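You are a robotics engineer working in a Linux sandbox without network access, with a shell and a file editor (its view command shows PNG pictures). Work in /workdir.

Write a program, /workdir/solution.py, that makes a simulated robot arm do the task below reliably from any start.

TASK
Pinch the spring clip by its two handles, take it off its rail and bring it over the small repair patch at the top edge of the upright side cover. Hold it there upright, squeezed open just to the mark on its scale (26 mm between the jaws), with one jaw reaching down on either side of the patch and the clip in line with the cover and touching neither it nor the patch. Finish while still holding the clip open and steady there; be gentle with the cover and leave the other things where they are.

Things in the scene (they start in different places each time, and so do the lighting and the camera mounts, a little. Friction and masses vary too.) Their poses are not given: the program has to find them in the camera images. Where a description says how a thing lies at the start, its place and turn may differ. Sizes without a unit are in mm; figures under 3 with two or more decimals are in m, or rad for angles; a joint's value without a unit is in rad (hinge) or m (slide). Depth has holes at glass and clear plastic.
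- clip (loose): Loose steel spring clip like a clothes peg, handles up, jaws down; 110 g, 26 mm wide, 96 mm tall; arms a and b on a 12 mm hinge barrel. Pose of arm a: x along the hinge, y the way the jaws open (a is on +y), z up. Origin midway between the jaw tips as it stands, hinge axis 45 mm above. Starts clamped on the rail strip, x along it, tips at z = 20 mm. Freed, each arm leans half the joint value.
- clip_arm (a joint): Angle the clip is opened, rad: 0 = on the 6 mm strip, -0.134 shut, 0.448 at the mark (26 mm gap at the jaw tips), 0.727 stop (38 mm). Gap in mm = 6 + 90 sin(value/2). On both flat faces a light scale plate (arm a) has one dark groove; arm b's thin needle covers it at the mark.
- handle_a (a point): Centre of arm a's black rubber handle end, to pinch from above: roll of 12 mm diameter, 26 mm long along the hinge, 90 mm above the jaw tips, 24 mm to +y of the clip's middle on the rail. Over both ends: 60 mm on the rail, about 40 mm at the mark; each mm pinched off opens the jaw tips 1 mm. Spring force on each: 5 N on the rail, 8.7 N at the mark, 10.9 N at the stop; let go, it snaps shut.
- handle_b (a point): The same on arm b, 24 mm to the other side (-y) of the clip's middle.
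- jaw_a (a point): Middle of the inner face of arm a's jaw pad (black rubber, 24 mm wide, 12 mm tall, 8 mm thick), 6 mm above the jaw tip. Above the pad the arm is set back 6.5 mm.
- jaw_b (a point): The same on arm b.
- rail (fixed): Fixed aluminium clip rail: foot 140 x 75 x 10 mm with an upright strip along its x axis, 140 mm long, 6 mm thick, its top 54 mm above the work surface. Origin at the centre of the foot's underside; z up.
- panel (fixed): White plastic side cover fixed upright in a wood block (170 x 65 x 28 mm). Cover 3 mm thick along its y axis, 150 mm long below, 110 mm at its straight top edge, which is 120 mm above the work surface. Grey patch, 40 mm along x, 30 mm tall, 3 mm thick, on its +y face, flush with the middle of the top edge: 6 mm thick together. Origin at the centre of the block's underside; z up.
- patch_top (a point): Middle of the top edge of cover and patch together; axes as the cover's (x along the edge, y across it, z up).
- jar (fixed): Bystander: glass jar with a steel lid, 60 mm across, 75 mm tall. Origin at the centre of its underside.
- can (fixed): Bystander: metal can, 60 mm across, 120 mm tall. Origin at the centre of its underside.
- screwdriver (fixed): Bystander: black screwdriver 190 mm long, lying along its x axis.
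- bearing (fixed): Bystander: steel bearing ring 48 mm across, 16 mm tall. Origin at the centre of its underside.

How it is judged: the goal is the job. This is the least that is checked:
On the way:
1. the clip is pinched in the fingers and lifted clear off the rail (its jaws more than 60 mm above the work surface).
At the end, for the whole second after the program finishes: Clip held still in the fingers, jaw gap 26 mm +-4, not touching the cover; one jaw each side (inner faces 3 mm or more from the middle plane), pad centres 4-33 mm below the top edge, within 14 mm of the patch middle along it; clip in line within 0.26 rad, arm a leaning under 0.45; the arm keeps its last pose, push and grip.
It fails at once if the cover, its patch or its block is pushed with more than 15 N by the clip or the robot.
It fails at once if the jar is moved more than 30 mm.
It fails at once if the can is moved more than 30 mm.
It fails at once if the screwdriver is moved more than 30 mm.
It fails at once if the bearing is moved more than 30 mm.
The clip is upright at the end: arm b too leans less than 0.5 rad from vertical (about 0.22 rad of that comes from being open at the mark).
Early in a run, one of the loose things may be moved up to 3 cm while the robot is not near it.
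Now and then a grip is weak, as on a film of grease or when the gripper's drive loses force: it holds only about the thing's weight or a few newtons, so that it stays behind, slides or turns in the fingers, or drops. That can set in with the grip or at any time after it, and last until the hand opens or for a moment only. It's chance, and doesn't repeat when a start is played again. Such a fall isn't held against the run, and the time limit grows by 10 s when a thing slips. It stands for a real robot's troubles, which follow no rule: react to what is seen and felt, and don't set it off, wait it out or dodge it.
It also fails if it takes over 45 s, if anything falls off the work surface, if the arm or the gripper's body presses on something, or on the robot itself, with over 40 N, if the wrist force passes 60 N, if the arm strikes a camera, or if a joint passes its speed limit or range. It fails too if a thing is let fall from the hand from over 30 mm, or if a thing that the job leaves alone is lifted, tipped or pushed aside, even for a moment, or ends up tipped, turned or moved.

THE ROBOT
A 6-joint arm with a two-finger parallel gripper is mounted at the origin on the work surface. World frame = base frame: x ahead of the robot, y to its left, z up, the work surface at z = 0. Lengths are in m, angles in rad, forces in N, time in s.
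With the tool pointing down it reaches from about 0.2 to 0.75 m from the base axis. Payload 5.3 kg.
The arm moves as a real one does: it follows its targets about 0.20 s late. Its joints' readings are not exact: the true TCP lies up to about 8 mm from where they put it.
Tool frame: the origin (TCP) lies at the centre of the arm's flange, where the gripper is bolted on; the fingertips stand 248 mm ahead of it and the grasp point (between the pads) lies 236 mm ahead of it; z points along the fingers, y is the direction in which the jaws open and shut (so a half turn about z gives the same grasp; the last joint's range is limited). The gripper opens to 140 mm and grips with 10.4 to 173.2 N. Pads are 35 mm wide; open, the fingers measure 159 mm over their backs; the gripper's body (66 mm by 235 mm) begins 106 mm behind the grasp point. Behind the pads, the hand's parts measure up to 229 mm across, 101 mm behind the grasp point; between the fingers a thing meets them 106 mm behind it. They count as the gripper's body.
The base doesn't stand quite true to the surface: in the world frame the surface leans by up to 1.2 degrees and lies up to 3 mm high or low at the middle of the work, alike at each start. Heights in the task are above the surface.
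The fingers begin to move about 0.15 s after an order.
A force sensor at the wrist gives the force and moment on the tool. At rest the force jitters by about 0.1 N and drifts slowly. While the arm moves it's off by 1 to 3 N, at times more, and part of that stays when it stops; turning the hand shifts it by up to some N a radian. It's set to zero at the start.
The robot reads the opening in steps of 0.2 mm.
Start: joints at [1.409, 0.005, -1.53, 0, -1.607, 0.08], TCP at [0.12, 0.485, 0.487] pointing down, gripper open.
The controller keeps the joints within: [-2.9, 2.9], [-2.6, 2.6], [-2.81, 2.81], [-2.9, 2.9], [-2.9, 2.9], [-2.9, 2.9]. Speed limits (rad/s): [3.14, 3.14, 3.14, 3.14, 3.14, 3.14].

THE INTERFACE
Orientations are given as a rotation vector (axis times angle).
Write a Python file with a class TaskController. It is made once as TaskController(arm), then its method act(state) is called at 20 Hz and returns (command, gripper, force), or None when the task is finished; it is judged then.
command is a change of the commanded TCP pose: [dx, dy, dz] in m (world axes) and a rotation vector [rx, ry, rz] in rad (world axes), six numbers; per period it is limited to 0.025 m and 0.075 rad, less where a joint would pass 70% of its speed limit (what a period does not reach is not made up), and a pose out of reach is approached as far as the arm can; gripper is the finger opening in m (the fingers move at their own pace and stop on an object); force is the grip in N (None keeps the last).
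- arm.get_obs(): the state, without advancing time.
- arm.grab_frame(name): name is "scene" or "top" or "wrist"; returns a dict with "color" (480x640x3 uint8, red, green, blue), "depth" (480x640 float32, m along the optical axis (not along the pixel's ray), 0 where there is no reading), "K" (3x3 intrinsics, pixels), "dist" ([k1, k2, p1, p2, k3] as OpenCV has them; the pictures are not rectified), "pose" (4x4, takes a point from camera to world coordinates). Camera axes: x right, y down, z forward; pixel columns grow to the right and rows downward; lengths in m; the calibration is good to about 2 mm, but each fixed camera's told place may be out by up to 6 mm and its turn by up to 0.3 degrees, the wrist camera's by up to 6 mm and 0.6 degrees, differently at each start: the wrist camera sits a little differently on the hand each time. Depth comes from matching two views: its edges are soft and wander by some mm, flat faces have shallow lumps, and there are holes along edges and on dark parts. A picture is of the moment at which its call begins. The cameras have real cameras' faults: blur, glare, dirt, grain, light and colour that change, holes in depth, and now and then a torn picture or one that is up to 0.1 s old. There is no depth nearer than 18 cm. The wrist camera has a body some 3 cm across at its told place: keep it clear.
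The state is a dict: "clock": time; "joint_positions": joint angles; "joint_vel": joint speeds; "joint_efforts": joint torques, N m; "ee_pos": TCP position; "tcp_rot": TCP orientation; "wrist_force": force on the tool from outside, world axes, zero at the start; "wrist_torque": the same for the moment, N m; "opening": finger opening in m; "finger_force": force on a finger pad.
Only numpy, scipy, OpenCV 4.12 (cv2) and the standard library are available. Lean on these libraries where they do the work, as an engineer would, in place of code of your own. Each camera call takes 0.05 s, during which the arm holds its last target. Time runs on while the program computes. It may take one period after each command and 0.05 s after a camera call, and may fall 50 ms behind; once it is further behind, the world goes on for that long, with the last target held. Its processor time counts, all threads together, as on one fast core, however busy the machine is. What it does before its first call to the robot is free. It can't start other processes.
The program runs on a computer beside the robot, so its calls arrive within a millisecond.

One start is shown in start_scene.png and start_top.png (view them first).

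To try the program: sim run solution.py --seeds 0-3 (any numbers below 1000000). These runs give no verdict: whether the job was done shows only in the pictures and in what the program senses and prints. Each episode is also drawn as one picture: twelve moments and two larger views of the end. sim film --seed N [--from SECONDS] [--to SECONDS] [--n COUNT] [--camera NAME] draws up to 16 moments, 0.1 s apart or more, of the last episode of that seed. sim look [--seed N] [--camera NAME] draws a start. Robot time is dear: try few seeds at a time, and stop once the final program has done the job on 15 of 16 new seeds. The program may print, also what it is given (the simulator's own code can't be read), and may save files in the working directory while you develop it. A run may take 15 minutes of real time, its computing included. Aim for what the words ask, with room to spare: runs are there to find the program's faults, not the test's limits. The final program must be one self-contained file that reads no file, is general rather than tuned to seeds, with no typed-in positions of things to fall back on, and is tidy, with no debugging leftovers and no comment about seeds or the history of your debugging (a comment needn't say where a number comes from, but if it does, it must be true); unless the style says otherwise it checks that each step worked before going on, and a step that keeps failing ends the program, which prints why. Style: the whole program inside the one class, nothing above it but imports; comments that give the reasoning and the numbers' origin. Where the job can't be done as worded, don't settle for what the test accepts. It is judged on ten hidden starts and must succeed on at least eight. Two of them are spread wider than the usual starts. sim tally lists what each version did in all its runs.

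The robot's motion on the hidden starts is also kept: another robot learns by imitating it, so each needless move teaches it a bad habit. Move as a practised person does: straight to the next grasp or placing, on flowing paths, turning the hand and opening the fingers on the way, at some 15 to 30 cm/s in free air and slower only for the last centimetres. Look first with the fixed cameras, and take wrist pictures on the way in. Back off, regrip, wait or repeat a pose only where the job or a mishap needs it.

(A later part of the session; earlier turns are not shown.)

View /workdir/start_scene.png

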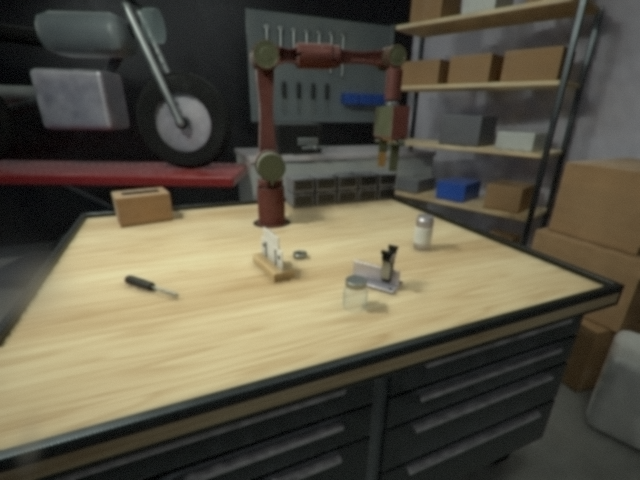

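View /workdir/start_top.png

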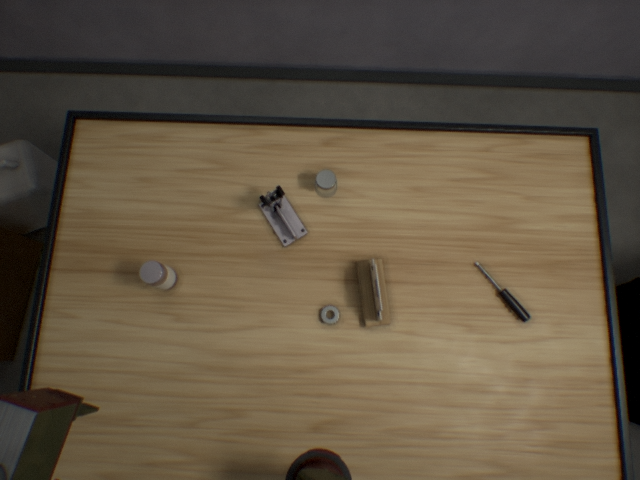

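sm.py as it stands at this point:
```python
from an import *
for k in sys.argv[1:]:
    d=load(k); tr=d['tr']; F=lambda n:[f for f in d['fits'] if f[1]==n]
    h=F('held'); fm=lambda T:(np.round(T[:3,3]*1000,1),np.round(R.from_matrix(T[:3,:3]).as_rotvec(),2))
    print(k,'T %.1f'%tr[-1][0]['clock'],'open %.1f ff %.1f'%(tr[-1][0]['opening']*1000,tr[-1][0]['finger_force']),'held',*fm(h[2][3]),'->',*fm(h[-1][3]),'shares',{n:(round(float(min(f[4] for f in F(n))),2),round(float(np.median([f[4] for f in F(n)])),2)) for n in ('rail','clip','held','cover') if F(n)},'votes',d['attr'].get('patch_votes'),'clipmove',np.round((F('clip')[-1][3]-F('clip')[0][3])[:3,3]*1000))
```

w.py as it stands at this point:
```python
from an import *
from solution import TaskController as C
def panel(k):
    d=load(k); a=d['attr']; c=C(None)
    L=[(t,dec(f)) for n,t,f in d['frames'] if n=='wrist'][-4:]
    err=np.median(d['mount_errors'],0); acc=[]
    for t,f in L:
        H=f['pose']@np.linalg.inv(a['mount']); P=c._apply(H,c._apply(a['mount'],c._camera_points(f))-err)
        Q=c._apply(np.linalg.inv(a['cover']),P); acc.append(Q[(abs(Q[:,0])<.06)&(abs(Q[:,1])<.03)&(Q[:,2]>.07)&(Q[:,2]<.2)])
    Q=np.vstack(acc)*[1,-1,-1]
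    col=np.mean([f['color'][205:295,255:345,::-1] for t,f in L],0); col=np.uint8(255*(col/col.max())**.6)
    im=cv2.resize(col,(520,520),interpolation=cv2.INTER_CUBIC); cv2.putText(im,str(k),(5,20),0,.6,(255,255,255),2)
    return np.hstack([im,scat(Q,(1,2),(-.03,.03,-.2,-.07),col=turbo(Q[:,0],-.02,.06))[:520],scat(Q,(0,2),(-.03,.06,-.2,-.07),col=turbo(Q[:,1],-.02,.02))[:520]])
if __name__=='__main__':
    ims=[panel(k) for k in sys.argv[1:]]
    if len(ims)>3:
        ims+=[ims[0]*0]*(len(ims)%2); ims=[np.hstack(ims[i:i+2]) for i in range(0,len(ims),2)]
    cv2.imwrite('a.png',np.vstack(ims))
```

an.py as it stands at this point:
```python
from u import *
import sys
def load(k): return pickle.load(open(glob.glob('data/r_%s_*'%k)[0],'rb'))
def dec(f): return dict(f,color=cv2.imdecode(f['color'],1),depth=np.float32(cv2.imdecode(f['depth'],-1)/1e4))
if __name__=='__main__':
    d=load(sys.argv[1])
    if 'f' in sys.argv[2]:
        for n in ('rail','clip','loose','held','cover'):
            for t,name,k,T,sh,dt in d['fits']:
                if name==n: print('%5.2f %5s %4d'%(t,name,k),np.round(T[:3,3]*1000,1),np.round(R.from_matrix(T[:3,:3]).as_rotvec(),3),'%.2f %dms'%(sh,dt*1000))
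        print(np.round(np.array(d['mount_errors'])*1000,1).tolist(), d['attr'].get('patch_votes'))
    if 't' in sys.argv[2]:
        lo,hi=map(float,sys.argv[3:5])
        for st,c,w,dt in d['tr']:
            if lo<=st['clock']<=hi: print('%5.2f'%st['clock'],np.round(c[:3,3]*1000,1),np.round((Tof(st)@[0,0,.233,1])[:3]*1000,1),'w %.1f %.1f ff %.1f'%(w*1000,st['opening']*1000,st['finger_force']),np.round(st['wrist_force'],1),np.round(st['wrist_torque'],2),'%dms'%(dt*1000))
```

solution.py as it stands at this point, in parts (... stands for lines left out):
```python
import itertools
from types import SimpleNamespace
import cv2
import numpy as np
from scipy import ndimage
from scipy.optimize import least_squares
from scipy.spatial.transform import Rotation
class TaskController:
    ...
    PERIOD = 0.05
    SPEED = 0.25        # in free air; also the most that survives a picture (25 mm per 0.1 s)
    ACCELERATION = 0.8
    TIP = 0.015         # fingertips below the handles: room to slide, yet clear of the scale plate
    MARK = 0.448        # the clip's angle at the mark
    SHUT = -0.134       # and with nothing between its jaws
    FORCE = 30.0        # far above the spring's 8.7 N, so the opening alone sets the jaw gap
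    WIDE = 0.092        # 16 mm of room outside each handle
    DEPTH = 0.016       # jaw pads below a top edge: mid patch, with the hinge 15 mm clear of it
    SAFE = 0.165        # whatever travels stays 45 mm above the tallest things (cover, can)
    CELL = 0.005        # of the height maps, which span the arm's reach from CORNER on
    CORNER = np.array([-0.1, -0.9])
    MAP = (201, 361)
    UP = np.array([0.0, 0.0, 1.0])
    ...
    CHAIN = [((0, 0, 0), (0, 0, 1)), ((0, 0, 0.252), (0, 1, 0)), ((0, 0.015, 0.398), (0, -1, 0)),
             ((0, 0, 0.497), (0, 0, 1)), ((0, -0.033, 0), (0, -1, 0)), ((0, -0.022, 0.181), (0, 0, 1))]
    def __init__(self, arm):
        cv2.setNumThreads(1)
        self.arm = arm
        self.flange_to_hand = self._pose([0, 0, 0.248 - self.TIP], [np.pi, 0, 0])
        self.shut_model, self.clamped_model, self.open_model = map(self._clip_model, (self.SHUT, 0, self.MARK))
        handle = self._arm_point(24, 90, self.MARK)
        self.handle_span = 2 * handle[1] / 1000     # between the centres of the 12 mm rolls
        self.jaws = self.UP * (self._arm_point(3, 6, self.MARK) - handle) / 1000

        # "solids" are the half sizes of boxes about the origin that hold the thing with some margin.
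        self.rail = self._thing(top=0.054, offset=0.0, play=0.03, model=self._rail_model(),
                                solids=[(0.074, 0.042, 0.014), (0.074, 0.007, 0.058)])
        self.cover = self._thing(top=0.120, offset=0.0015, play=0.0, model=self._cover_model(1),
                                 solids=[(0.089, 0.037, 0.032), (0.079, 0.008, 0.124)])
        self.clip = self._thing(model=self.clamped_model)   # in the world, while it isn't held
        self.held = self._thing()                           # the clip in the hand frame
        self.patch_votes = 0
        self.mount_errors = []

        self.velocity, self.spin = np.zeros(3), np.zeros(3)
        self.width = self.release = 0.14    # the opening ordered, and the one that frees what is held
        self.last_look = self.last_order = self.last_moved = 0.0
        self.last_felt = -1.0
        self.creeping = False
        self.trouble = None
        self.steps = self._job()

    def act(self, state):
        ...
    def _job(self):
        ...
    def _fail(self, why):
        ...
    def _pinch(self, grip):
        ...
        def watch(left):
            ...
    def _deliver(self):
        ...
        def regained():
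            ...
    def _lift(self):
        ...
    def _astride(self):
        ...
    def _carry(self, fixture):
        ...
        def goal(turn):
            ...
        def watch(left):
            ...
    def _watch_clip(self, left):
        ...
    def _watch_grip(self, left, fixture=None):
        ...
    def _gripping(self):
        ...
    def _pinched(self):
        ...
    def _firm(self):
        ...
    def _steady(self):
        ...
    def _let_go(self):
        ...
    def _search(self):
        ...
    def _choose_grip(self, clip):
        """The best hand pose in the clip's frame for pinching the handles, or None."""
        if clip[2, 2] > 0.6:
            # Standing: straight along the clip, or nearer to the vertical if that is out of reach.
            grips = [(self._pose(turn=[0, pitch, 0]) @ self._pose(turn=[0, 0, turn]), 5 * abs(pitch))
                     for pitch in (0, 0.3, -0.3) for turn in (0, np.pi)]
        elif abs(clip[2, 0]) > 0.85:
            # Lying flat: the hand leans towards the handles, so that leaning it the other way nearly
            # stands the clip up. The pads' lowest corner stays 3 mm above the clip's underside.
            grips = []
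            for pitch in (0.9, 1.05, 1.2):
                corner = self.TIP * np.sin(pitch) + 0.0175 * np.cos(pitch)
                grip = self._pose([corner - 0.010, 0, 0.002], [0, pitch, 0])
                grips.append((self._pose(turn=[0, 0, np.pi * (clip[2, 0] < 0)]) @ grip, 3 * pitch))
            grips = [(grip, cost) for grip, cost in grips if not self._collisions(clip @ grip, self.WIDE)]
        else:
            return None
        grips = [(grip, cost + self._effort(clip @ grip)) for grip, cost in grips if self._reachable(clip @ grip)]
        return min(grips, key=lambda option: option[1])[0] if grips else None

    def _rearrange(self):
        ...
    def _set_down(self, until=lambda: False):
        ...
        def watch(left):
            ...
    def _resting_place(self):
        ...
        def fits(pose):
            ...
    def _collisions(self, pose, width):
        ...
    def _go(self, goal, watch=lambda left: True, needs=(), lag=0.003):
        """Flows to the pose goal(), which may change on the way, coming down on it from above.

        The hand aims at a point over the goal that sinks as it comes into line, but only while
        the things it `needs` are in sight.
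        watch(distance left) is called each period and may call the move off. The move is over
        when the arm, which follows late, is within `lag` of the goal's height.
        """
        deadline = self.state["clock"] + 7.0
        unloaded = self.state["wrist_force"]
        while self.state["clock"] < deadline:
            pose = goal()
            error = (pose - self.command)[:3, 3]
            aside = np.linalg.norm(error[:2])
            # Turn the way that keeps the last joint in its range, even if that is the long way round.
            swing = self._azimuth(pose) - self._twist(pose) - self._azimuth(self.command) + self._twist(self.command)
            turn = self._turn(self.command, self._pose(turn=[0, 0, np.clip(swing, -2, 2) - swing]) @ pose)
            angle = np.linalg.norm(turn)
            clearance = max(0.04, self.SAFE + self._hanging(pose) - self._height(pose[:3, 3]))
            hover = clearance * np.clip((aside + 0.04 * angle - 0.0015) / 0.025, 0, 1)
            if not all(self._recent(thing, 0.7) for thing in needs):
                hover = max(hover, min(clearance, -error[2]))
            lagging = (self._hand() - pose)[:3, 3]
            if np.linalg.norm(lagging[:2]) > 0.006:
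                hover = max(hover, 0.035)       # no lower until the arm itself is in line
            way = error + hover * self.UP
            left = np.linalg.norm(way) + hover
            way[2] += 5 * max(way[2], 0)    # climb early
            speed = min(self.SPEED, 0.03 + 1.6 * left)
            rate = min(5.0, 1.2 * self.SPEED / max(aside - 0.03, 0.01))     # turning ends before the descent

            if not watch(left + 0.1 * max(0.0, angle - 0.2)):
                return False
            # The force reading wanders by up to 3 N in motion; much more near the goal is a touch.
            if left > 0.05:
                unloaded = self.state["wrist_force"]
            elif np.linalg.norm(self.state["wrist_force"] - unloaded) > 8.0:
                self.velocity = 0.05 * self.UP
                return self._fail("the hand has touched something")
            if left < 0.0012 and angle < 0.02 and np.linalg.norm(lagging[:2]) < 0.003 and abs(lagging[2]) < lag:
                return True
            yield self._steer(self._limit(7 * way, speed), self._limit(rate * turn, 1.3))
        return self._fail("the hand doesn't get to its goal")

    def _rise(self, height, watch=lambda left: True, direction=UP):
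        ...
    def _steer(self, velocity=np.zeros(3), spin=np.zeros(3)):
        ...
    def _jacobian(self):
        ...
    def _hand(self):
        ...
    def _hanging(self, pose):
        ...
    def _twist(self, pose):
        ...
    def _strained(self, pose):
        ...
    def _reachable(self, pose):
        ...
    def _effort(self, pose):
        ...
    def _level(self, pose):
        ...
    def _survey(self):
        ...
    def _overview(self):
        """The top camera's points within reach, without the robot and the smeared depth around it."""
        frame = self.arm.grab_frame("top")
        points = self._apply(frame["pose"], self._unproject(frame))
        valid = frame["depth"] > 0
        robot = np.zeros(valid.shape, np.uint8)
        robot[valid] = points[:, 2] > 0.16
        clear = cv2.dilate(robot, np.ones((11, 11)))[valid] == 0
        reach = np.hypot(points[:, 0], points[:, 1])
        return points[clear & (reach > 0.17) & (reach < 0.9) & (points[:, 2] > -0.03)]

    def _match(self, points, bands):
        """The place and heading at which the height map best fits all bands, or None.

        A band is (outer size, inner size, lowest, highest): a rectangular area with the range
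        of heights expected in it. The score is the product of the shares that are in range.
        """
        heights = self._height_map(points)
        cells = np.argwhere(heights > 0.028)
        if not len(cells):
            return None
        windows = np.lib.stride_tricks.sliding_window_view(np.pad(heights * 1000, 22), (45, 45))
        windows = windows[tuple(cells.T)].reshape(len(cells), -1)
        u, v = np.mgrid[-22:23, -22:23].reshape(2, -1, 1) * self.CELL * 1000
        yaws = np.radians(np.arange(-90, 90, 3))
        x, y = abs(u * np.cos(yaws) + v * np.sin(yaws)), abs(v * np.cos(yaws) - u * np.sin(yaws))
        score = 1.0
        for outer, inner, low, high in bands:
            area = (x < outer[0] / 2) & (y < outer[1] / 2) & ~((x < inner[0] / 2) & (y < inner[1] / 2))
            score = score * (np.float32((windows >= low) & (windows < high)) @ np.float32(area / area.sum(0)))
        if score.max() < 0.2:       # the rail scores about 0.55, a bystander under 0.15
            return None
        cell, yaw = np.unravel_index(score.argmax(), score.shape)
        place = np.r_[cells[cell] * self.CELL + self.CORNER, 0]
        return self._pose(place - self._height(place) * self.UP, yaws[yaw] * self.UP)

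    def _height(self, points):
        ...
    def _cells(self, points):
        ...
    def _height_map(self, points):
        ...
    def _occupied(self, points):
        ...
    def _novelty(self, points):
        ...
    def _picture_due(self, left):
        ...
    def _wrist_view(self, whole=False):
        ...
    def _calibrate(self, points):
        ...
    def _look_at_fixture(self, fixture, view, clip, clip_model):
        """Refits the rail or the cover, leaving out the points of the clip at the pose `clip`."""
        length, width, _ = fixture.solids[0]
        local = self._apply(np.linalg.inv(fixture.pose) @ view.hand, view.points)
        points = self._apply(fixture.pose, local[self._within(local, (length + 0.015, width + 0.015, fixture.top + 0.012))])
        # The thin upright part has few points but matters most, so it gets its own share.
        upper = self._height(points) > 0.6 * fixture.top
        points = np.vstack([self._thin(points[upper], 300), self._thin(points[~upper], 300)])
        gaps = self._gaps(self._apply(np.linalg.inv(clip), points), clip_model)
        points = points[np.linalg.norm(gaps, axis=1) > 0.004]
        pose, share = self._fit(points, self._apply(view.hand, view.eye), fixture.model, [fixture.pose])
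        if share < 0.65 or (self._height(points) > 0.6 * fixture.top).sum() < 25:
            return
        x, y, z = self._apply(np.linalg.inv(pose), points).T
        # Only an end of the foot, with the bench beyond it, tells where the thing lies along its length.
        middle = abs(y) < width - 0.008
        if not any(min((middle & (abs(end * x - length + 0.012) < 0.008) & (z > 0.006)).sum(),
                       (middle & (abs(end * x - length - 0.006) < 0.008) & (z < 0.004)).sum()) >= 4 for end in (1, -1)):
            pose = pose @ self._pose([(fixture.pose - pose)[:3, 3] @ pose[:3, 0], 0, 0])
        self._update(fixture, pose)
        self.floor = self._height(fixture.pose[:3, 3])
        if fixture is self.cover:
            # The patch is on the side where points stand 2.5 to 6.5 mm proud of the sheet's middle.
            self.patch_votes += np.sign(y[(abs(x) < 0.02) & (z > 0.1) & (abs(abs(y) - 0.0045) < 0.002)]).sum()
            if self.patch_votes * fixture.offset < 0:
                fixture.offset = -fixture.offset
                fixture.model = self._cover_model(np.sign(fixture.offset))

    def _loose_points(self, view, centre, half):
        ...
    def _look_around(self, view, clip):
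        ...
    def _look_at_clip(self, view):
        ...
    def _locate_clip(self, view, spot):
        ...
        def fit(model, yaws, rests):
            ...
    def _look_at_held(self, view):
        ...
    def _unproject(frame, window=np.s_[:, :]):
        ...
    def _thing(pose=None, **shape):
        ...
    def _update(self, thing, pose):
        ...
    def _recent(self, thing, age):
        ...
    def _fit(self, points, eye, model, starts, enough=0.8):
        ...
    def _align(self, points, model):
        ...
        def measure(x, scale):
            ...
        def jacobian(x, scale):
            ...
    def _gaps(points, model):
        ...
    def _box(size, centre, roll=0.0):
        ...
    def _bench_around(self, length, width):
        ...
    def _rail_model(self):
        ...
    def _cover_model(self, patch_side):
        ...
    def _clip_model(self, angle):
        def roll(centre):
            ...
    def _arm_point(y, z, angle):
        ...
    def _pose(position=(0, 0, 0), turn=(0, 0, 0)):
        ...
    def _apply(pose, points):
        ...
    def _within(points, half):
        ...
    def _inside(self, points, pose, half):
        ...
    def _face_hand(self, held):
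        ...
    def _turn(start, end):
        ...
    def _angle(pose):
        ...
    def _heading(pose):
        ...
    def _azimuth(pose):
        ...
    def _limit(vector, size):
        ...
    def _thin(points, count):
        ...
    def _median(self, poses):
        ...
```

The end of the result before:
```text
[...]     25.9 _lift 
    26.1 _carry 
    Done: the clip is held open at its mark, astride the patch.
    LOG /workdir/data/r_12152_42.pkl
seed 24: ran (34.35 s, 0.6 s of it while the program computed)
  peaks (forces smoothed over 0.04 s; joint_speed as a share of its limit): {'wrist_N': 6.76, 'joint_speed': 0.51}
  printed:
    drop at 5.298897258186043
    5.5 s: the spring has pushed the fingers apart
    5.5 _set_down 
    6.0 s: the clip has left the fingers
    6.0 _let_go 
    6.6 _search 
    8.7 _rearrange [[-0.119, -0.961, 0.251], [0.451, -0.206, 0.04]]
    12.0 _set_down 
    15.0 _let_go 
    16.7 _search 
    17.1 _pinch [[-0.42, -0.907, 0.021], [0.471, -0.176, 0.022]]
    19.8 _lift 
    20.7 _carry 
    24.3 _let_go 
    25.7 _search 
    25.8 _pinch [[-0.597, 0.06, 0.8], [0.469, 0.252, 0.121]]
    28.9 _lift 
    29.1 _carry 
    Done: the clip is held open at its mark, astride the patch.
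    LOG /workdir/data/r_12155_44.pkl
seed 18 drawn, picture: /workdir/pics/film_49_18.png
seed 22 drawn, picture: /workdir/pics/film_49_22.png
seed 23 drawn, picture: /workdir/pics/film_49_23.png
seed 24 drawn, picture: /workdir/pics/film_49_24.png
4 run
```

```bash
cd /workdir; rm data/r_*; cat solution.py devtail.py > dev.py; sim run dev.py --seeds 100-111 | tee out.txt | grep -v -e drawn -e printed; python3 sm.py $(grep -oP 'r_\K\d+' out.txt)
```

```text
seed 100: ran (9.26 s, 0.11 s of it while the program computed)
  peaks (forces smoothed over 0.04 s; joint_speed as a share of its limit): {'wrist_N': 3.08, 'joint_speed': 0.29}
    Done: the clip is held open at its mark, astride the patch.
    LOG /workdir/data/r_733_12.pkl
seed 101: ran (8.5 s)
  peaks (forces smoothed over 0.04 s; joint_speed as a share of its limit): {'wrist_N': 3.36, 'joint_speed': 0.2}
    Done: the clip is held open at its mark, astride the patch.
    LOG /workdir/data/r_738_11.pkl
seed 102: ran (10.07 s, 0.07 s of it while the program computed)
  peaks (forces smoothed over 0.04 s; joint_speed as a share of its limit): {'wrist_N': 3.25, 'joint_speed': 0.27}
    Done: the clip is held open at its mark, astride the patch.
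    LOG /workdir/data/r_736_13.pkl
seed 103: ran (9.1 s, 0.1 s of it while the program computed)
  peaks (forces smoothed over 0.04 s; joint_speed as a share of its limit): {'wrist_N': 2.99, 'joint_speed': 0.18}
    Done: the clip is held open at its mark, astride the patch.
    LOG /workdir/data/r_737_13.pkl
seed 104: ran (9.9 s)
  peaks (forces smoothed over 0.04 s; joint_speed as a share of its limit): {'wrist_N': 2.97, 'joint_speed': 0.2}
    Done: the clip is held open at its mark, astride the patch.
    LOG /workdir/data/r_6378_15.pkl
seed 105: ran (9.2 s)
  peaks (forces smoothed over 0.04 s; joint_speed as a share of its limit): {'wrist_N': 3.31, 'joint_speed': 0.21}
    Done: the clip is held open at its mark, astride the patch.
    LOG /workdir/data/r_6616_17.pkl
seed 106: ran (8.85 s)
  peaks (forces smoothed over 0.04 s; joint_speed as a share of its limit): {'wrist_N': 3.15, 'joint_speed': 0.16}
    Done: the clip is held open at its mark, astride the patch.
    LOG /workdir/data/r_6663_16.pkl
seed 107: ran (9.1 s)
  peaks (forces smoothed over 0.04 s; joint_speed as a share of its limit): {'wrist_N': 3.31, 'joint_speed': 0.22}
    Done: the clip is held open at its mark, astride the patch.
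    LOG /workdir/data/r_6674_18.pkl
seed 108: ran (10.44 s, 0.09 s of it while the program computed)
  peaks (forces smoothed over 0.04 s; joint_speed as a share of its limit): {'wrist_N': 3.21, 'joint_speed': 0.24}
    Done: the clip is held open at its mark, astride the patch.
    LOG /workdir/data/r_12467_19.pkl
seed 109: ran (8.7 s)
  peaks (forces smoothed over 0.04 s; joint_speed as a share of its limit): {'wrist_N': 3.38, 'joint_speed': 0.25}
    Done: the clip is held open at its mark, astride the patch.
    LOG /workdir/data/r_12573_20.pkl
seed 110: ran (8.35 s)
  peaks (forces smoothed over 0.04 s; joint_speed as a share of its limit): {'wrist_N': 3.43, 'joint_speed': 0.24}
    Done: the clip is held open at its mark, astride the patch.
    LOG /workdir/data/r_12610_22.pkl
seed 111: ran (10.37 s, 0.07 s of it while the program computed)
  peaks (forces smoothed over 0.04 s; joint_speed as a share of its limit): {'wrist_N': 3.25, 'joint_speed': 0.29}
    Done: the clip is held open at its mark, astride the patch.
    LOG /workdir/data/r_12614_21.pkl
12 run
733 T 7.8 open 38.9 ff 8.6 held [-0.3  0.5 -3.3] [-0.01  0.01  0.  ] -> [-0.5  0.5 -3.4] [-0.  0.  0.] shares {'rail': (0.84, 0.93), 'clip': (0.85, 0.88), 'held': (0.85, 0.92), 'cover': (0.88, 0.91)} votes 164.0 clipmove [ 0. -2. -1.]
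738 T 7.0 open 38.9 ff 8.5 held [-0.2  0.4 -3.2] [-0.02 -0.    0.  ] -> [-0.1  0.2 -3.2] [-0.02  0.    0.02] shares {'rail': (0.82, 0.88), 'clip': (0.83, 0.88), 'held': (0.85, 0.92), 'cover': (0.82, 0.9)} votes 366.0 clipmove [-1. -3. -0.]
736 T 8.7 open 38.9 ff 8.5 held [-0.2  0.2 -3.1] [-0.03 -0.   -0.01] -> [-0.4  0.  -3.4] [-0.02 -0.   -0.01] shares {'rail': (0.83, 0.91), 'clip': (0.84, 0.89), 'held': (0.87, 0.92), 'cover': (0.88, 0.92)} votes 142.0 clipmove [-3. -1. -1.]
737 T 7.7 open 38.9 ff 8.5 held [-0.2  0.2 -3.3] [-0.02  0.01  0.01] -> [-0.2  0.2 -3.1] [-0.02  0.01 -0.01] shares {'rail': (0.81, 0.89), 'clip': (0.83, 0.87), 'held': (0.86, 0.91), 'cover': (0.83, 0.89)} votes 285.0 clipmove [-0. -2.  0.]
6378 T 8.5 open 38.9 ff 8.5 held [-0.3  0.3 -3. ] [-0.02 -0.   -0.  ] -> [-0.4  0.3 -3. ] [-0.03 -0.   -0.01] shares {'rail': (0.8, 0.9), 'clip': (0.85, 0.87), 'held': (0.87, 0.93), 'cover': (0.89, 0.92)} votes 169.0 clipmove [-1. -2. -1.]
6616 T 7.8 open 38.9 ff 8.6 held [-0.3  0.3 -2.8] [-0.02  0.    0.  ] -> [-0.2  0.2 -3.1] [-0.01  0.01  0.  ] shares {'rail': (0.82, 0.9), 'clip': (0.8, 0.86), 'held': (0.86, 0.93), 'cover': (0.87, 0.91)} votes 174.0 clipmove [-3. -3.  0.]
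6663 T 7.5 open 38.9 ff 8.5 held [-0.4  0.  -3.2] [-0.  0.  0.] -> [-0.4  0.2 -3.1] [-0.    0.   -0.01] shares {'rail': (0.83, 0.89), 'clip': (0.84, 0.87), 'held': (0.87, 0.93), 'cover': (0.81, 0.9)} votes 381.0 clipmove [ 0. -2.  0.]
6674 T 7.7 open 38.9 ff 8.5 held [ 0.1  0.6 -3.3] [-0.01  0.01  0.01] -> [-0.3  0.7 -3.2] [-0.02 -0.    0.02] shares {'rail': (0.82, 0.9), 'clip': (0.83, 0.86), 'held': (0.85, 0.93), 'cover': (0.89, 0.92)} votes 165.0 clipmove [-2. -3. -0.]
12467 T 8.9 open 38.9 ff 8.6 held [-0.3  0.  -2.7] [-0.01  0.01  0.01] -> [-0.5 -0.3 -2.8] [-0.01 -0.    0.02] shares {'rail': (0.84, 0.9), 'clip': (0.84, 0.88), 'held': (0.88, 0.93), 'cover': (0.87, 0.92)} votes 186.0 clipmove [-1. -1. -1.]
12573 T 7.3 open 38.9 ff 8.5 held [-0.7  0.1 -3.3] [-0.01 -0.   -0.  ] -> [-0.7  0.2 -3.3] [-0.01 -0.   -0.  ] shares {'rail': (0.79, 0.92), 'clip': (0.86, 0.88), 'held': (0.87, 0.92), 'cover': (0.81, 0.9)} votes 343.0 clipmove [ 1. -1. -2.]
12610 T 6.9 open 38.9 ff 8.5 held [-0.6 -0.  -3.1] [-0.  0.  0.] -> [-0.3  0.3 -3.1] [-0.  0.  0.] shares {'rail': (0.83, 0.89), 'clip': (0.85, 0.87), 'held': (0.86, 0.93), 'cover': (0.84, 0.89)} votes 366.0 clipmove [-1. -2. -0.]
12614 T 8.8 open 38.9 ff 8.5 held [-0.6  0.6 -3.2] [-0.03 -0.    0.  ] -> [-0.5  0.5 -3.3] [-0.03 -0.    0.01] shares {'rail': (0.79, 0.89), 'clip': (0.84, 0.87), 'held': (0.87, 0.94), 'cover': (0.89, 0.92)} votes 207.0 clipmove [-3. -2. -1.]
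```

```bash
cd /workdir; python3 w.py 733 738 736 737 6378 12614; python3 an.py 733 t 0 8 | awk 'NR%3==0' | cut -c1-85; cat > t6.py <<'E'
from an import *
import solution,re
src=open('solution.py').read().replace("        if score.max() < 0.2:","        print('%.2f'%score.max(),end=' ')\n        if score.max() < 0.2:")
ns={};exec(src,ns);C=ns['TaskController']
class A:
    def grab_frame(s,n): return s.f[n]
for p in glob.glob('data/r_*'):
    d=pickle.load(open(p,'rb')); a=A(); c=C(a); fr=d['frames']
    a.f={n:dec(f) for n,t,f in fr[:2]}; c.state=fr[0][1]; c._survey()
    cl=[f for f in d['fits'] if f[1]=='clip'][-1][3]
    print('clip err',np.round((cl-c.clip.pose)[:3,3]*1000),'cover err',np.round((d['attr']['cover']-c.cover.pose)[:3,3]*1000),round(c._heading(d['attr']['cover'])-c._heading(c.cover.pose),2),'| rail',c.rail.pose[:2,3],round(c._heading(c.rail.pose),2),'cover',c.cover.pose[:2,3],round(c._heading(c.cover.pose),2))
E
python3 t6.py
```

View /workdir/a.png

```text
 0.25 [130.3 466.1 250.7] [119.6 485.2 253. ] w 92.0 140.2 ff 0.0 [ 0.  -0.  -0.1] [-
 0.40 [147.2 436.3 247.2] [124.5 475.5 252.1] w 92.0 121.8 ff 0.0 [-1.1  1.8  0.1] [0
 0.55 [165.5 403.8 243.3] [137.5 451.8 249.6] w 92.0 93.9 ff 0.0 [-0.8  1.  -0.2] [0.
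 0.70 [183.8 371.3 239.4] [154.6 422.3 246.5] w 92.0 92.0 ff 0.0 [-1.2  0.5  0.2] [ 0
 0.85 [202.2 338.8 235.5] [172.7 390.6 242.9] w 92.0 92.0 ff 0.0 [-0.3 -0.  -0.4] [-0
 1.00 [220.5 306.3 231.6] [191.2 358.7 239.1] w 92.0 92.0 ff 0.0 [-1.2  0.3 -0.3] [ 0
 1.15 [238.8 273.8 227.8] [210.  327.  235.3] w 92.0 92.0 ff 0.0 [-0.7  0.2 -0.1] [-0
 1.30 [257.1 241.3 223.9] [228.8 295.3 231.4] w 92.0 92.0 ff 0.0 [-0.3  0.5 -0.7] [-0
 1.45 [275.5 208.9 220. ] [247.6 263.2 227.5] w 92.0 92.0 ff 0.0 [-1.9  0.2 -0.3] [-0
 1.60 [293.8 176.4 216.1] [265.8 230.6 223.6] w 92.0 92.0 ff 0.0 [-2.2  0.4  0.5] [-0
 1.75 [312.1 143.9 212.2] [283.2 197.2 219.7] w 92.0 92.0 ff 0.0 [-2.5  0.4  0.6] [-0
 1.90 [330.4 111.4 208.3] [301.  164.6 215.8] w 92.0 92.0 ff 0.0 [-1.8  0.6 -1.2] [ 0
 2.05 [348.8  78.9 204.5] [319.5 132.4 213.9] w 92.0 92.0 ff 0.0 [-0.6  1.   1.5] [-0
 2.20 [367.1  46.4 200.6] [336.2  99.5 208.7] w 92.0 92.0 ff 0.0 [-1.2  1.3  0.1] [-0
 2.40 [393.4   4.3 195.3] [357.9  57.4 201.7] w 92.0 92.0 ff 0.0 [-1.5  1.2  0.6] [-0
 2.55 [414.4 -26.5 191.3] [375.4  28.5 198.5] w 92.0 92.0 ff 0.0 [-1.9  2.7 -0.5] [ 0
 2.80 [443.  -68.2 185.9] [408.1 -20.4 192.5] w 92.0 92.0 ff 0.0 [-0.6  1.5  0.3] [-0
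 3.00 [452.8 -82.6 170.1] [430.7 -53.8 188.1] w 92.0 92.0 ff 0.0 [-1.4  1.7  1.2] [-0
 3.25 [449.  -77.7 147.3] [449.8 -76.5 173.8] w 92.0 92.0 ff 0.0 [0.5 1.2 0.9] [-0.13
 3.45 [448.5 -77.1 133.3] [451.1 -77.8 156.5] w 78.0 92.0 ff 0.0 [-1.4  1.7  0. ] [-0
 3.70 [448.  -76.7 121.2] [449.  -77.6 136.1] w 78.0 78.4 ff 0.0 [-1.8  1.9 -0. ] [-0
 3.85 [447.9 -76.6 118.4] [448.5 -77.6 127.4] w 78.0 78.1 ff 0.0 [-1.7  2.  -0.2] [-0
 4.00 [447.9 -76.6 118.4] [448.  -77.5 121.5] w 69.0 78.1 ff 0.0 [-1.8  2.  -0.2] [-0
 4.15 [447.9 -76.6 120.2] [448.  -77.5 119.6] w 60.0 73.4 ff 0.0 [-1.7  2.1  0.1] [-0
 4.30 [447.9 -76.6 122.9] [448.  -77.6 119.5] w 51.0 64.7 ff 0.0 [-1.8  2.   0.2] [-0
 4.45 [447.9 -76.6 125.6] [448.1 -77.1 119.5] w 42.0 55.7 ff 5.9 [-1.8  2.  -1. ] [-0
 4.60 [447.9 -76.6 128.3] [446.6 -76.8 120.4] w 38.8 46.7 ff 7.5 [-2.1  1.8 -1.5] [-0
 4.80 [447.9 -76.6 152.5] [447.  -76.8 124.7] w 38.8 39.2 ff 8.6 [-1.5  2.1 -2.3] [-0
 5.00 [451.2 -70.4 186.4] [448.1 -76.9 146.1] w 38.8 38.9 ff 8.6 [-1.7  2.2 -0.2] [-0
 5.15 [461.3 -51.7 215.4] [449.6 -74.3 168.1] w 38.8 38.9 ff 8.6 [-2.3  1.  -1.6] [-0
 5.30 [475.3 -25.7 238.4] [457.4 -61.8 200.1] w 38.8 38.9 ff 8.6 [-2.9  0.2  0.3] [-0
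 5.45 [491.8   5.  252. ] [469.2 -40.7 228.7] w 38.8 38.9 ff 8.6 [-1.7  1.2  0.2] [-0
 5.60 [509.4  37.6 257.6] [483.9 -13.6 248. ] w 38.8 38.9 ff 8.6 [-2.3 -0.   0.2] [-0
 5.75 [527.2  70.6 259.2] [500.4  17.2 258.9] w 38.8 38.9 ff 8.6 [-1.1  0.6  0. ] [-0
 5.95 [549.4 109.9 259.5] [522.9  59.3 264.5] w 38.8 38.9 ff 8.6 [-1.   2.  -0.3] [ 0
 6.10 [568.8 142.  259.5] [538.5  87.9 266. ] w 38.8 38.9 ff 8.6 [-1.8 -0.1 -0.4] [-0
 6.35 [595.8 187.7 259.6] [567.7 137.4 266.9] w 38.8 38.9 ff 8.6 [ 0.2  1.4 -0.2] [ 0
 6.55 [606.3 205.6 245.7] [588.9 173.6 266.9] w 38.8 38.9 ff 8.6 [-1.3  0.4 -0.1] [ 0
 6.80 [606.6 206.2 237.6] [600.8 199.  252.1] w 38.8 38.9 ff 8.6 [-1.8  0.9 -1.7] [ 0
 7.00 [606.4 206.2 225.5] [606.5 204.8 243.2] w 38.8 38.9 ff 8.6 [-1.2  0.5 -1. ] [-0
 7.25 [606.3 206.1 210.7] [607.9 206.  229.2] w 38.8 38.9 ff 8.6 [-1.1 -0.2 -1.3] [-0
 7.45 [606.3 206.  203.6] [607.  205.8 215.5] w 38.8 38.9 ff 8.6 [-1.1  0.4 -1.2] [-0
 7.70 [606.2 206.1 201.8] [606.7 205.7 205. ] w 38.8 38.9 ff 8.6 [-1.2  0.1 -1.3] [-0
0.92 0.52 clip err [ 9. -5.  9.] cover err [10. -9. 10.] -0.03 | rail [ 0.63  -0.175] -0.42 cover [0.6   0.125] -0.05
0.94 0.62 clip err [-2. -8.  8.] cover err [ -3. -10.   7.] 0.08 | rail [ 0.565 -0.09 ] 0.16 cover [0.49 0.2 ] 0.0
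0.88 0.63 clip err [16.  3.  8.] cover err [14. -3.  9.] -0.02 | rail [0.45  0.205] -0.1 cover [ 0.595 -0.095] 0.26
0.88 0.56 clip err [5. 6. 2.] cover err [5. 1. 2.] 0.0 | rail [0.555 0.26 ] 0.47 cover [ 0.54 -0.23] -0.37
0.89 0.59 clip err [  3. -11.   8.] cover err [ -1. -14.  11.] -0.0 | rail [0.615 0.09 ] 0.05 cover [ 0.555 -0.26 ] 0.21
0.89 0.65 clip err [5. 1. 8.] cover err [ 1. -3.  8.] -0.0 | rail [0.48  0.225] 0.16 cover [ 0.69 -0.15] -0.16
0.91 0.63 clip err [4. 2. 5.] cover err [5. 0. 7.] 0.01 | rail [ 0.495 -0.24 ] -0.47 cover [0.605 0.24 ] 0.47
0.92 0.61 clip err [7. 8. 4.] cover err [6. 4. 5.] 0.01 | rail [0.49  0.145] -0.52 cover [ 0.65  -0.205] 0.0
0.90 0.44 clip err [-2. -4.  2.] cover err [-1. -9.  0.] -0.01 | rail [ 0.445 -0.275] -0.63 cover [0.64 0.13] 0.1
0.91 0.62 clip err [2. 5. 3.] cover err [-1.  6.  5.] 0.04 | rail [ 0.515 -0.175] 0.73 cover [0.525 0.055] 0.58
0.87 0.64 clip err [8. 6. 2.] cover err [12.  9.  5.] -0.03 | rail [ 0.46  -0.105] -0.84 cover [0.595 0.195] 0.52
0.94 0.55 clip err [7. 6. 4.] cover err [4. 6. 5.] 0.06 | rail [ 0.415 -0.33 ] -0.26 cover [0.48  0.105] 0.52
Traceback (most recent call last):
  File "/workdir/w.py", line 15, in <module>
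    ims=[panel(k) for k in sys.argv[1:]]
         ~~~~~^^^
  File "/workdir/w.py", line 8, in panel
    H=f['pose']@np.linalg.inv(a['mount']); P=c._apply(H,c._apply(a['mount'],c._camera_points(f))-err)
                                                                            ^^^^^^^^^^^^^^^^
AttributeError: 'TaskController' object has no attribute '_camera_points'
```

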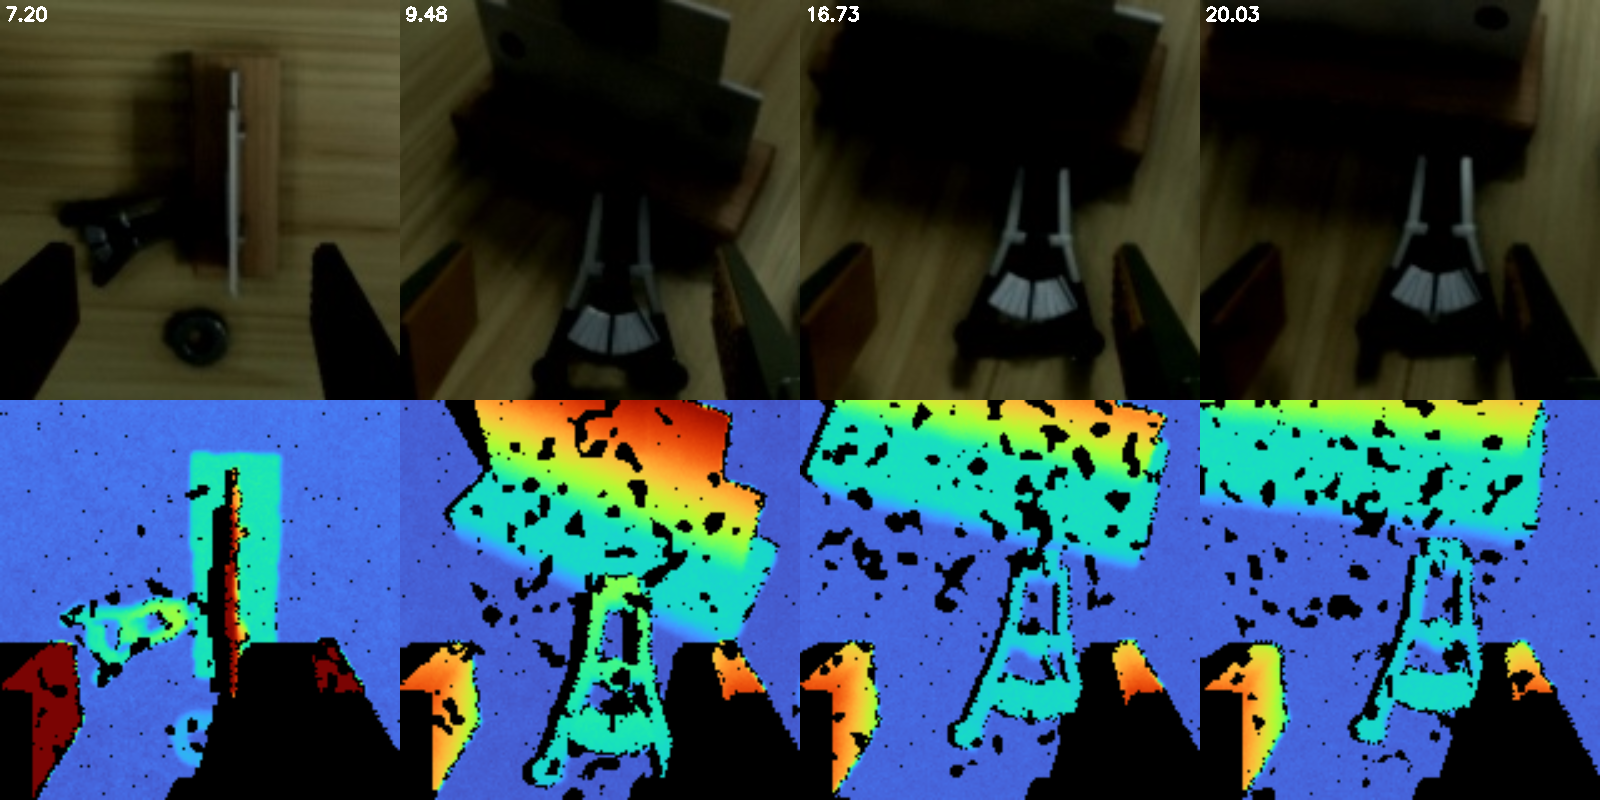

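```bash
cd /workdir; sed -i 's/_camera_points/_unproject/' w.py; python3 w.py 733 738 736 737 6378 12614; python3 - <<'E'
s=open('solution.py').read()
def rep(a,b,n=1):
    global s
    assert s.count(a)>=1,a
    s=s.replace(a,b)
def between(a,b,new):
    global s
    i=s.index(a);j=s.index(b,i); s=s[:i]+new+s[j:]
rep('''> 0.006:
                hover = max(hover, 0.035) ''','''> 0.009:
                hover = max(hover, 0.03)  ''')
rep('''            speed = min(self.SPEED, 0.03 + 1.6 * left)
''','''            velocity = self._limit(7 * way, min(self.SPEED, 0.03 + 1.6 * left))
            velocity[:2] = self._limit(velocity[:2], np.sqrt(self.ACCELERATION * aside))    # brake in time
''')
rep("self._steer(self._limit(7 * way, speed),","self._steer(velocity,")
rep('''            grips = [(self._pose(turn=[0, pitch, 0]) @''','''            # 2 mm deep, since the handles roll that far down the pads as the clip opens.
            grips = [(self._pose([0, 0, -0.002], [0, pitch, 0]) @''')
rep('''        self._update(fixture, pose)
''','''        if fixture is self.rail and not fixture.fits:
            # What the top camera got wrong about the rail, it got wrong about everything.
            self.top_error = (pose - fixture.pose)[:3, 3]
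            self.others = ndimage.shift(self.others, self.top_error[:2] / self.CELL, order=0)
            if not self.cover.fits:
                self.cover.pose = self._pose(self.top_error) @ self.cover.pose
        self._update(fixture, pose)
''')
rep('''points = self._apply(frame["pose"], self._unproject(frame))
        valid''','''points = self._apply(frame["pose"], self._unproject(frame)) + self.top_error
        valid''')
rep("        self.mount_errors = []\n","        self.mount_errors = []\n        self.top_error = np.zeros(3)\n")
rep('''        pose, share = self._fit(points, self._apply(view.hand, view.eye), fixture.model, [fixture.pose])
''','''        starts = [fixture.pose @ self._pose([0, aside, 0]) for aside in ((0,) if fixture.fits else (0, 0.012, -0.012))]
        pose, share = self._fit(points, self._apply(view.hand, view.eye), fixture.model, starts, enough=0.75)
''')
open('solution.py','w').write(s)
E
cat > faults.py <<'E'
_B2=TaskController
LIMIT=43
class TaskController(_B2):
    mode=None; over=False; t0=None
    def _survey(s):
        r=super()._survey(); s.mode=MODE
        if s.mode=='moved':
            a=s._apply(np.linalg.inv(s.rail.pose),s.clip.pose[:3,3])[0]
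            s.clip.pose=s.clip.pose@s._pose([-.035*np.sign(a),0,0]); s.cover.pose=s.cover.pose@s._pose([.008,.012,0],[0,0,np.pi])
        return r
    def _steady(s):
        if s.mode=='creep' and not s.over:
            s.t0=s.t0 or s.state['clock']
            if s.state['clock']<s.t0+1.3: return False
            s.over=True
        return super()._steady()
    def _firm(s):
        if s.mode=='slid' and not s.over and s.command[2,3]>.25: s.t0=1
        if s.mode=='slid' and s.t0 and not s.over: return False
        return super()._firm()
    def inject(s,st,out):
        if not out or s.over: return out
        c,w,f=out
        if s.t0 and s.mode in('slid','nosqueeze','weakdrive','behind') and w>.07: s.over=True; return out
        if s.mode=='nosqueeze' and w<.06: s.t0=1; w=.0595
        if s.mode=='behind' and s.held.pose is not None: s.t0=1; w=.068
        if s.mode=='weakdrive' and (s.t0 or s.held.pose is not None and s.command[2,3]>.25): s.t0=1; w=.062
        return c,w,f
E
i=200; for m in moved nosqueeze behind slid weakdrive creep; do echo "MODE='$m'" | cat solution.py devtail.py faults.py - > dev_$m.py; echo == $m; sim run dev_$m.py --seeds $i | grep -v printed; i=$((i+1)); done | tee out.txt
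```

View /workdir/a.png

```text
== moved
seed 200: ran (9.85 s, 0.05 s of it while the program computed)
  peaks (forces smoothed over 0.04 s; joint_speed as a share of its limit): {'wrist_N': 3.07, 'joint_speed': 0.2}
    Done: the clip is held open at its mark, astride the patch.
    LOG /workdir/data/r_25934_23.pkl
seed 200 drawn, picture: /workdir/pics/film_62_200.png
1 run
== nosqueeze
seed 201: ran (12.57 s, 0.12 s of it while the program computed)
  peaks (forces smoothed over 0.04 s; joint_speed as a share of its limit): {'wrist_N': 2.85, 'joint_speed': 0.2}
    5.8 s: the fingers can't squeeze the clip open
    5.8 _let_go 
    6.8 _search 
    7.1 _pinch [[-0.0, 0.009, 1.0], [0.606, -0.125, 0.14]]
    8.6 _lift 
    8.7 _carry 
    Done: the clip is held open at its mark, astride the patch.
    LOG /workdir/data/r_28111_24.pkl
seed 201 drawn, picture: /workdir/pics/film_63_201.png
1 run
== behind
seed 202: ran (16.52 s, 0.17 s of it while the program computed)
  peaks (forces smoothed over 0.04 s; joint_speed as a share of its limit): {'wrist_N': 3.67, 'joint_speed': 0.43}
    5.2 s: the spring has pushed the fingers apart
    5.2 _set_down 
    8.1 _let_go 
    9.4 _search 
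    9.6 _pinch [[-0.002, 0.008, 1.0], [0.561, -0.138, 0.139]]
    12.0 _lift 
    12.2 _carry 
    Done: the clip is held open at its mark, astride the patch.
    LOG /workdir/data/r_30448_25.pkl
seed 202 drawn, picture: /workdir/pics/film_64_202.png
1 run
== slid
seed 203: ran (16.7 s, 0.25 s of it while the program computed)
  peaks (forces smoothed over 0.04 s; joint_speed as a share of its limit): {'wrist_N': 3.2, 'joint_speed': 0.21}
    6.5 s: the clip has slipped in the fingers
    6.5 _lift 
    6.5 _carry 
    8.9 _let_go 
    10.2 _search 
    10.5 _pinch [[-0.01, 0.009, 1.0], [0.595, -0.214, 0.132]]
    12.1 _lift 
    12.3 _carry 
    Done: the clip is held open at its mark, astride the patch.
    LOG /workdir/data/r_761_26.pkl
seed 203 drawn, picture: /workdir/pics/film_65_203.png
1 run
== weakdrive
seed 204: ran (25.07 s, 0.53 s of it while the program computed)
  peaks (forces smoothed over 0.04 s; joint_speed as a share of its limit): {'wrist_N': 4.35, 'joint_speed': 0.59}
    6.5 s: the spring has pushed the fingers apart
    6.5 _set_down 
    8.7 _let_go 
    10.1 _search 
    10.5 _pinch [[-0.972, 0.234, 0.014], [0.531, 0.075, 0.02]]
    12.8 _lift 
    13.7 _carry 
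    16.4 _let_go 
    17.7 _search 
    17.9 _pinch [[-0.483, 0.06, 0.873], [0.589, -0.11, 0.126]]
    20.4 _lift 
    20.6 _carry 
    Done: the clip is held open at its mark, astride the patch.
    LOG /workdir/data/r_3855_27.pkl
seed 204 drawn, picture: /workdir/pics/film_66_204.png
1 run
== creep
seed 205: ran (15.46 s, 0.26 s of it while the program computed)
  peaks (forces smoothed over 0.04 s; joint_speed as a share of its limit): {'wrist_N': 2.97, 'joint_speed': 0.2}
    9.5 s: the clip doesn't keep still in the fingers
    9.5 _let_go 
    10.8 _search 
    11.0 _pinch [[0.003, 0.006, 1.0], [0.562, 0.046, 0.199]]
    12.5 _lift 
    12.7 _carry 
    Done: the clip is held open at its mark, astride the patch.
    LOG /workdir/data/r_8085_28.pkl
seed 205 drawn, picture: /workdir/pics/film_67_205.png
1 run
```

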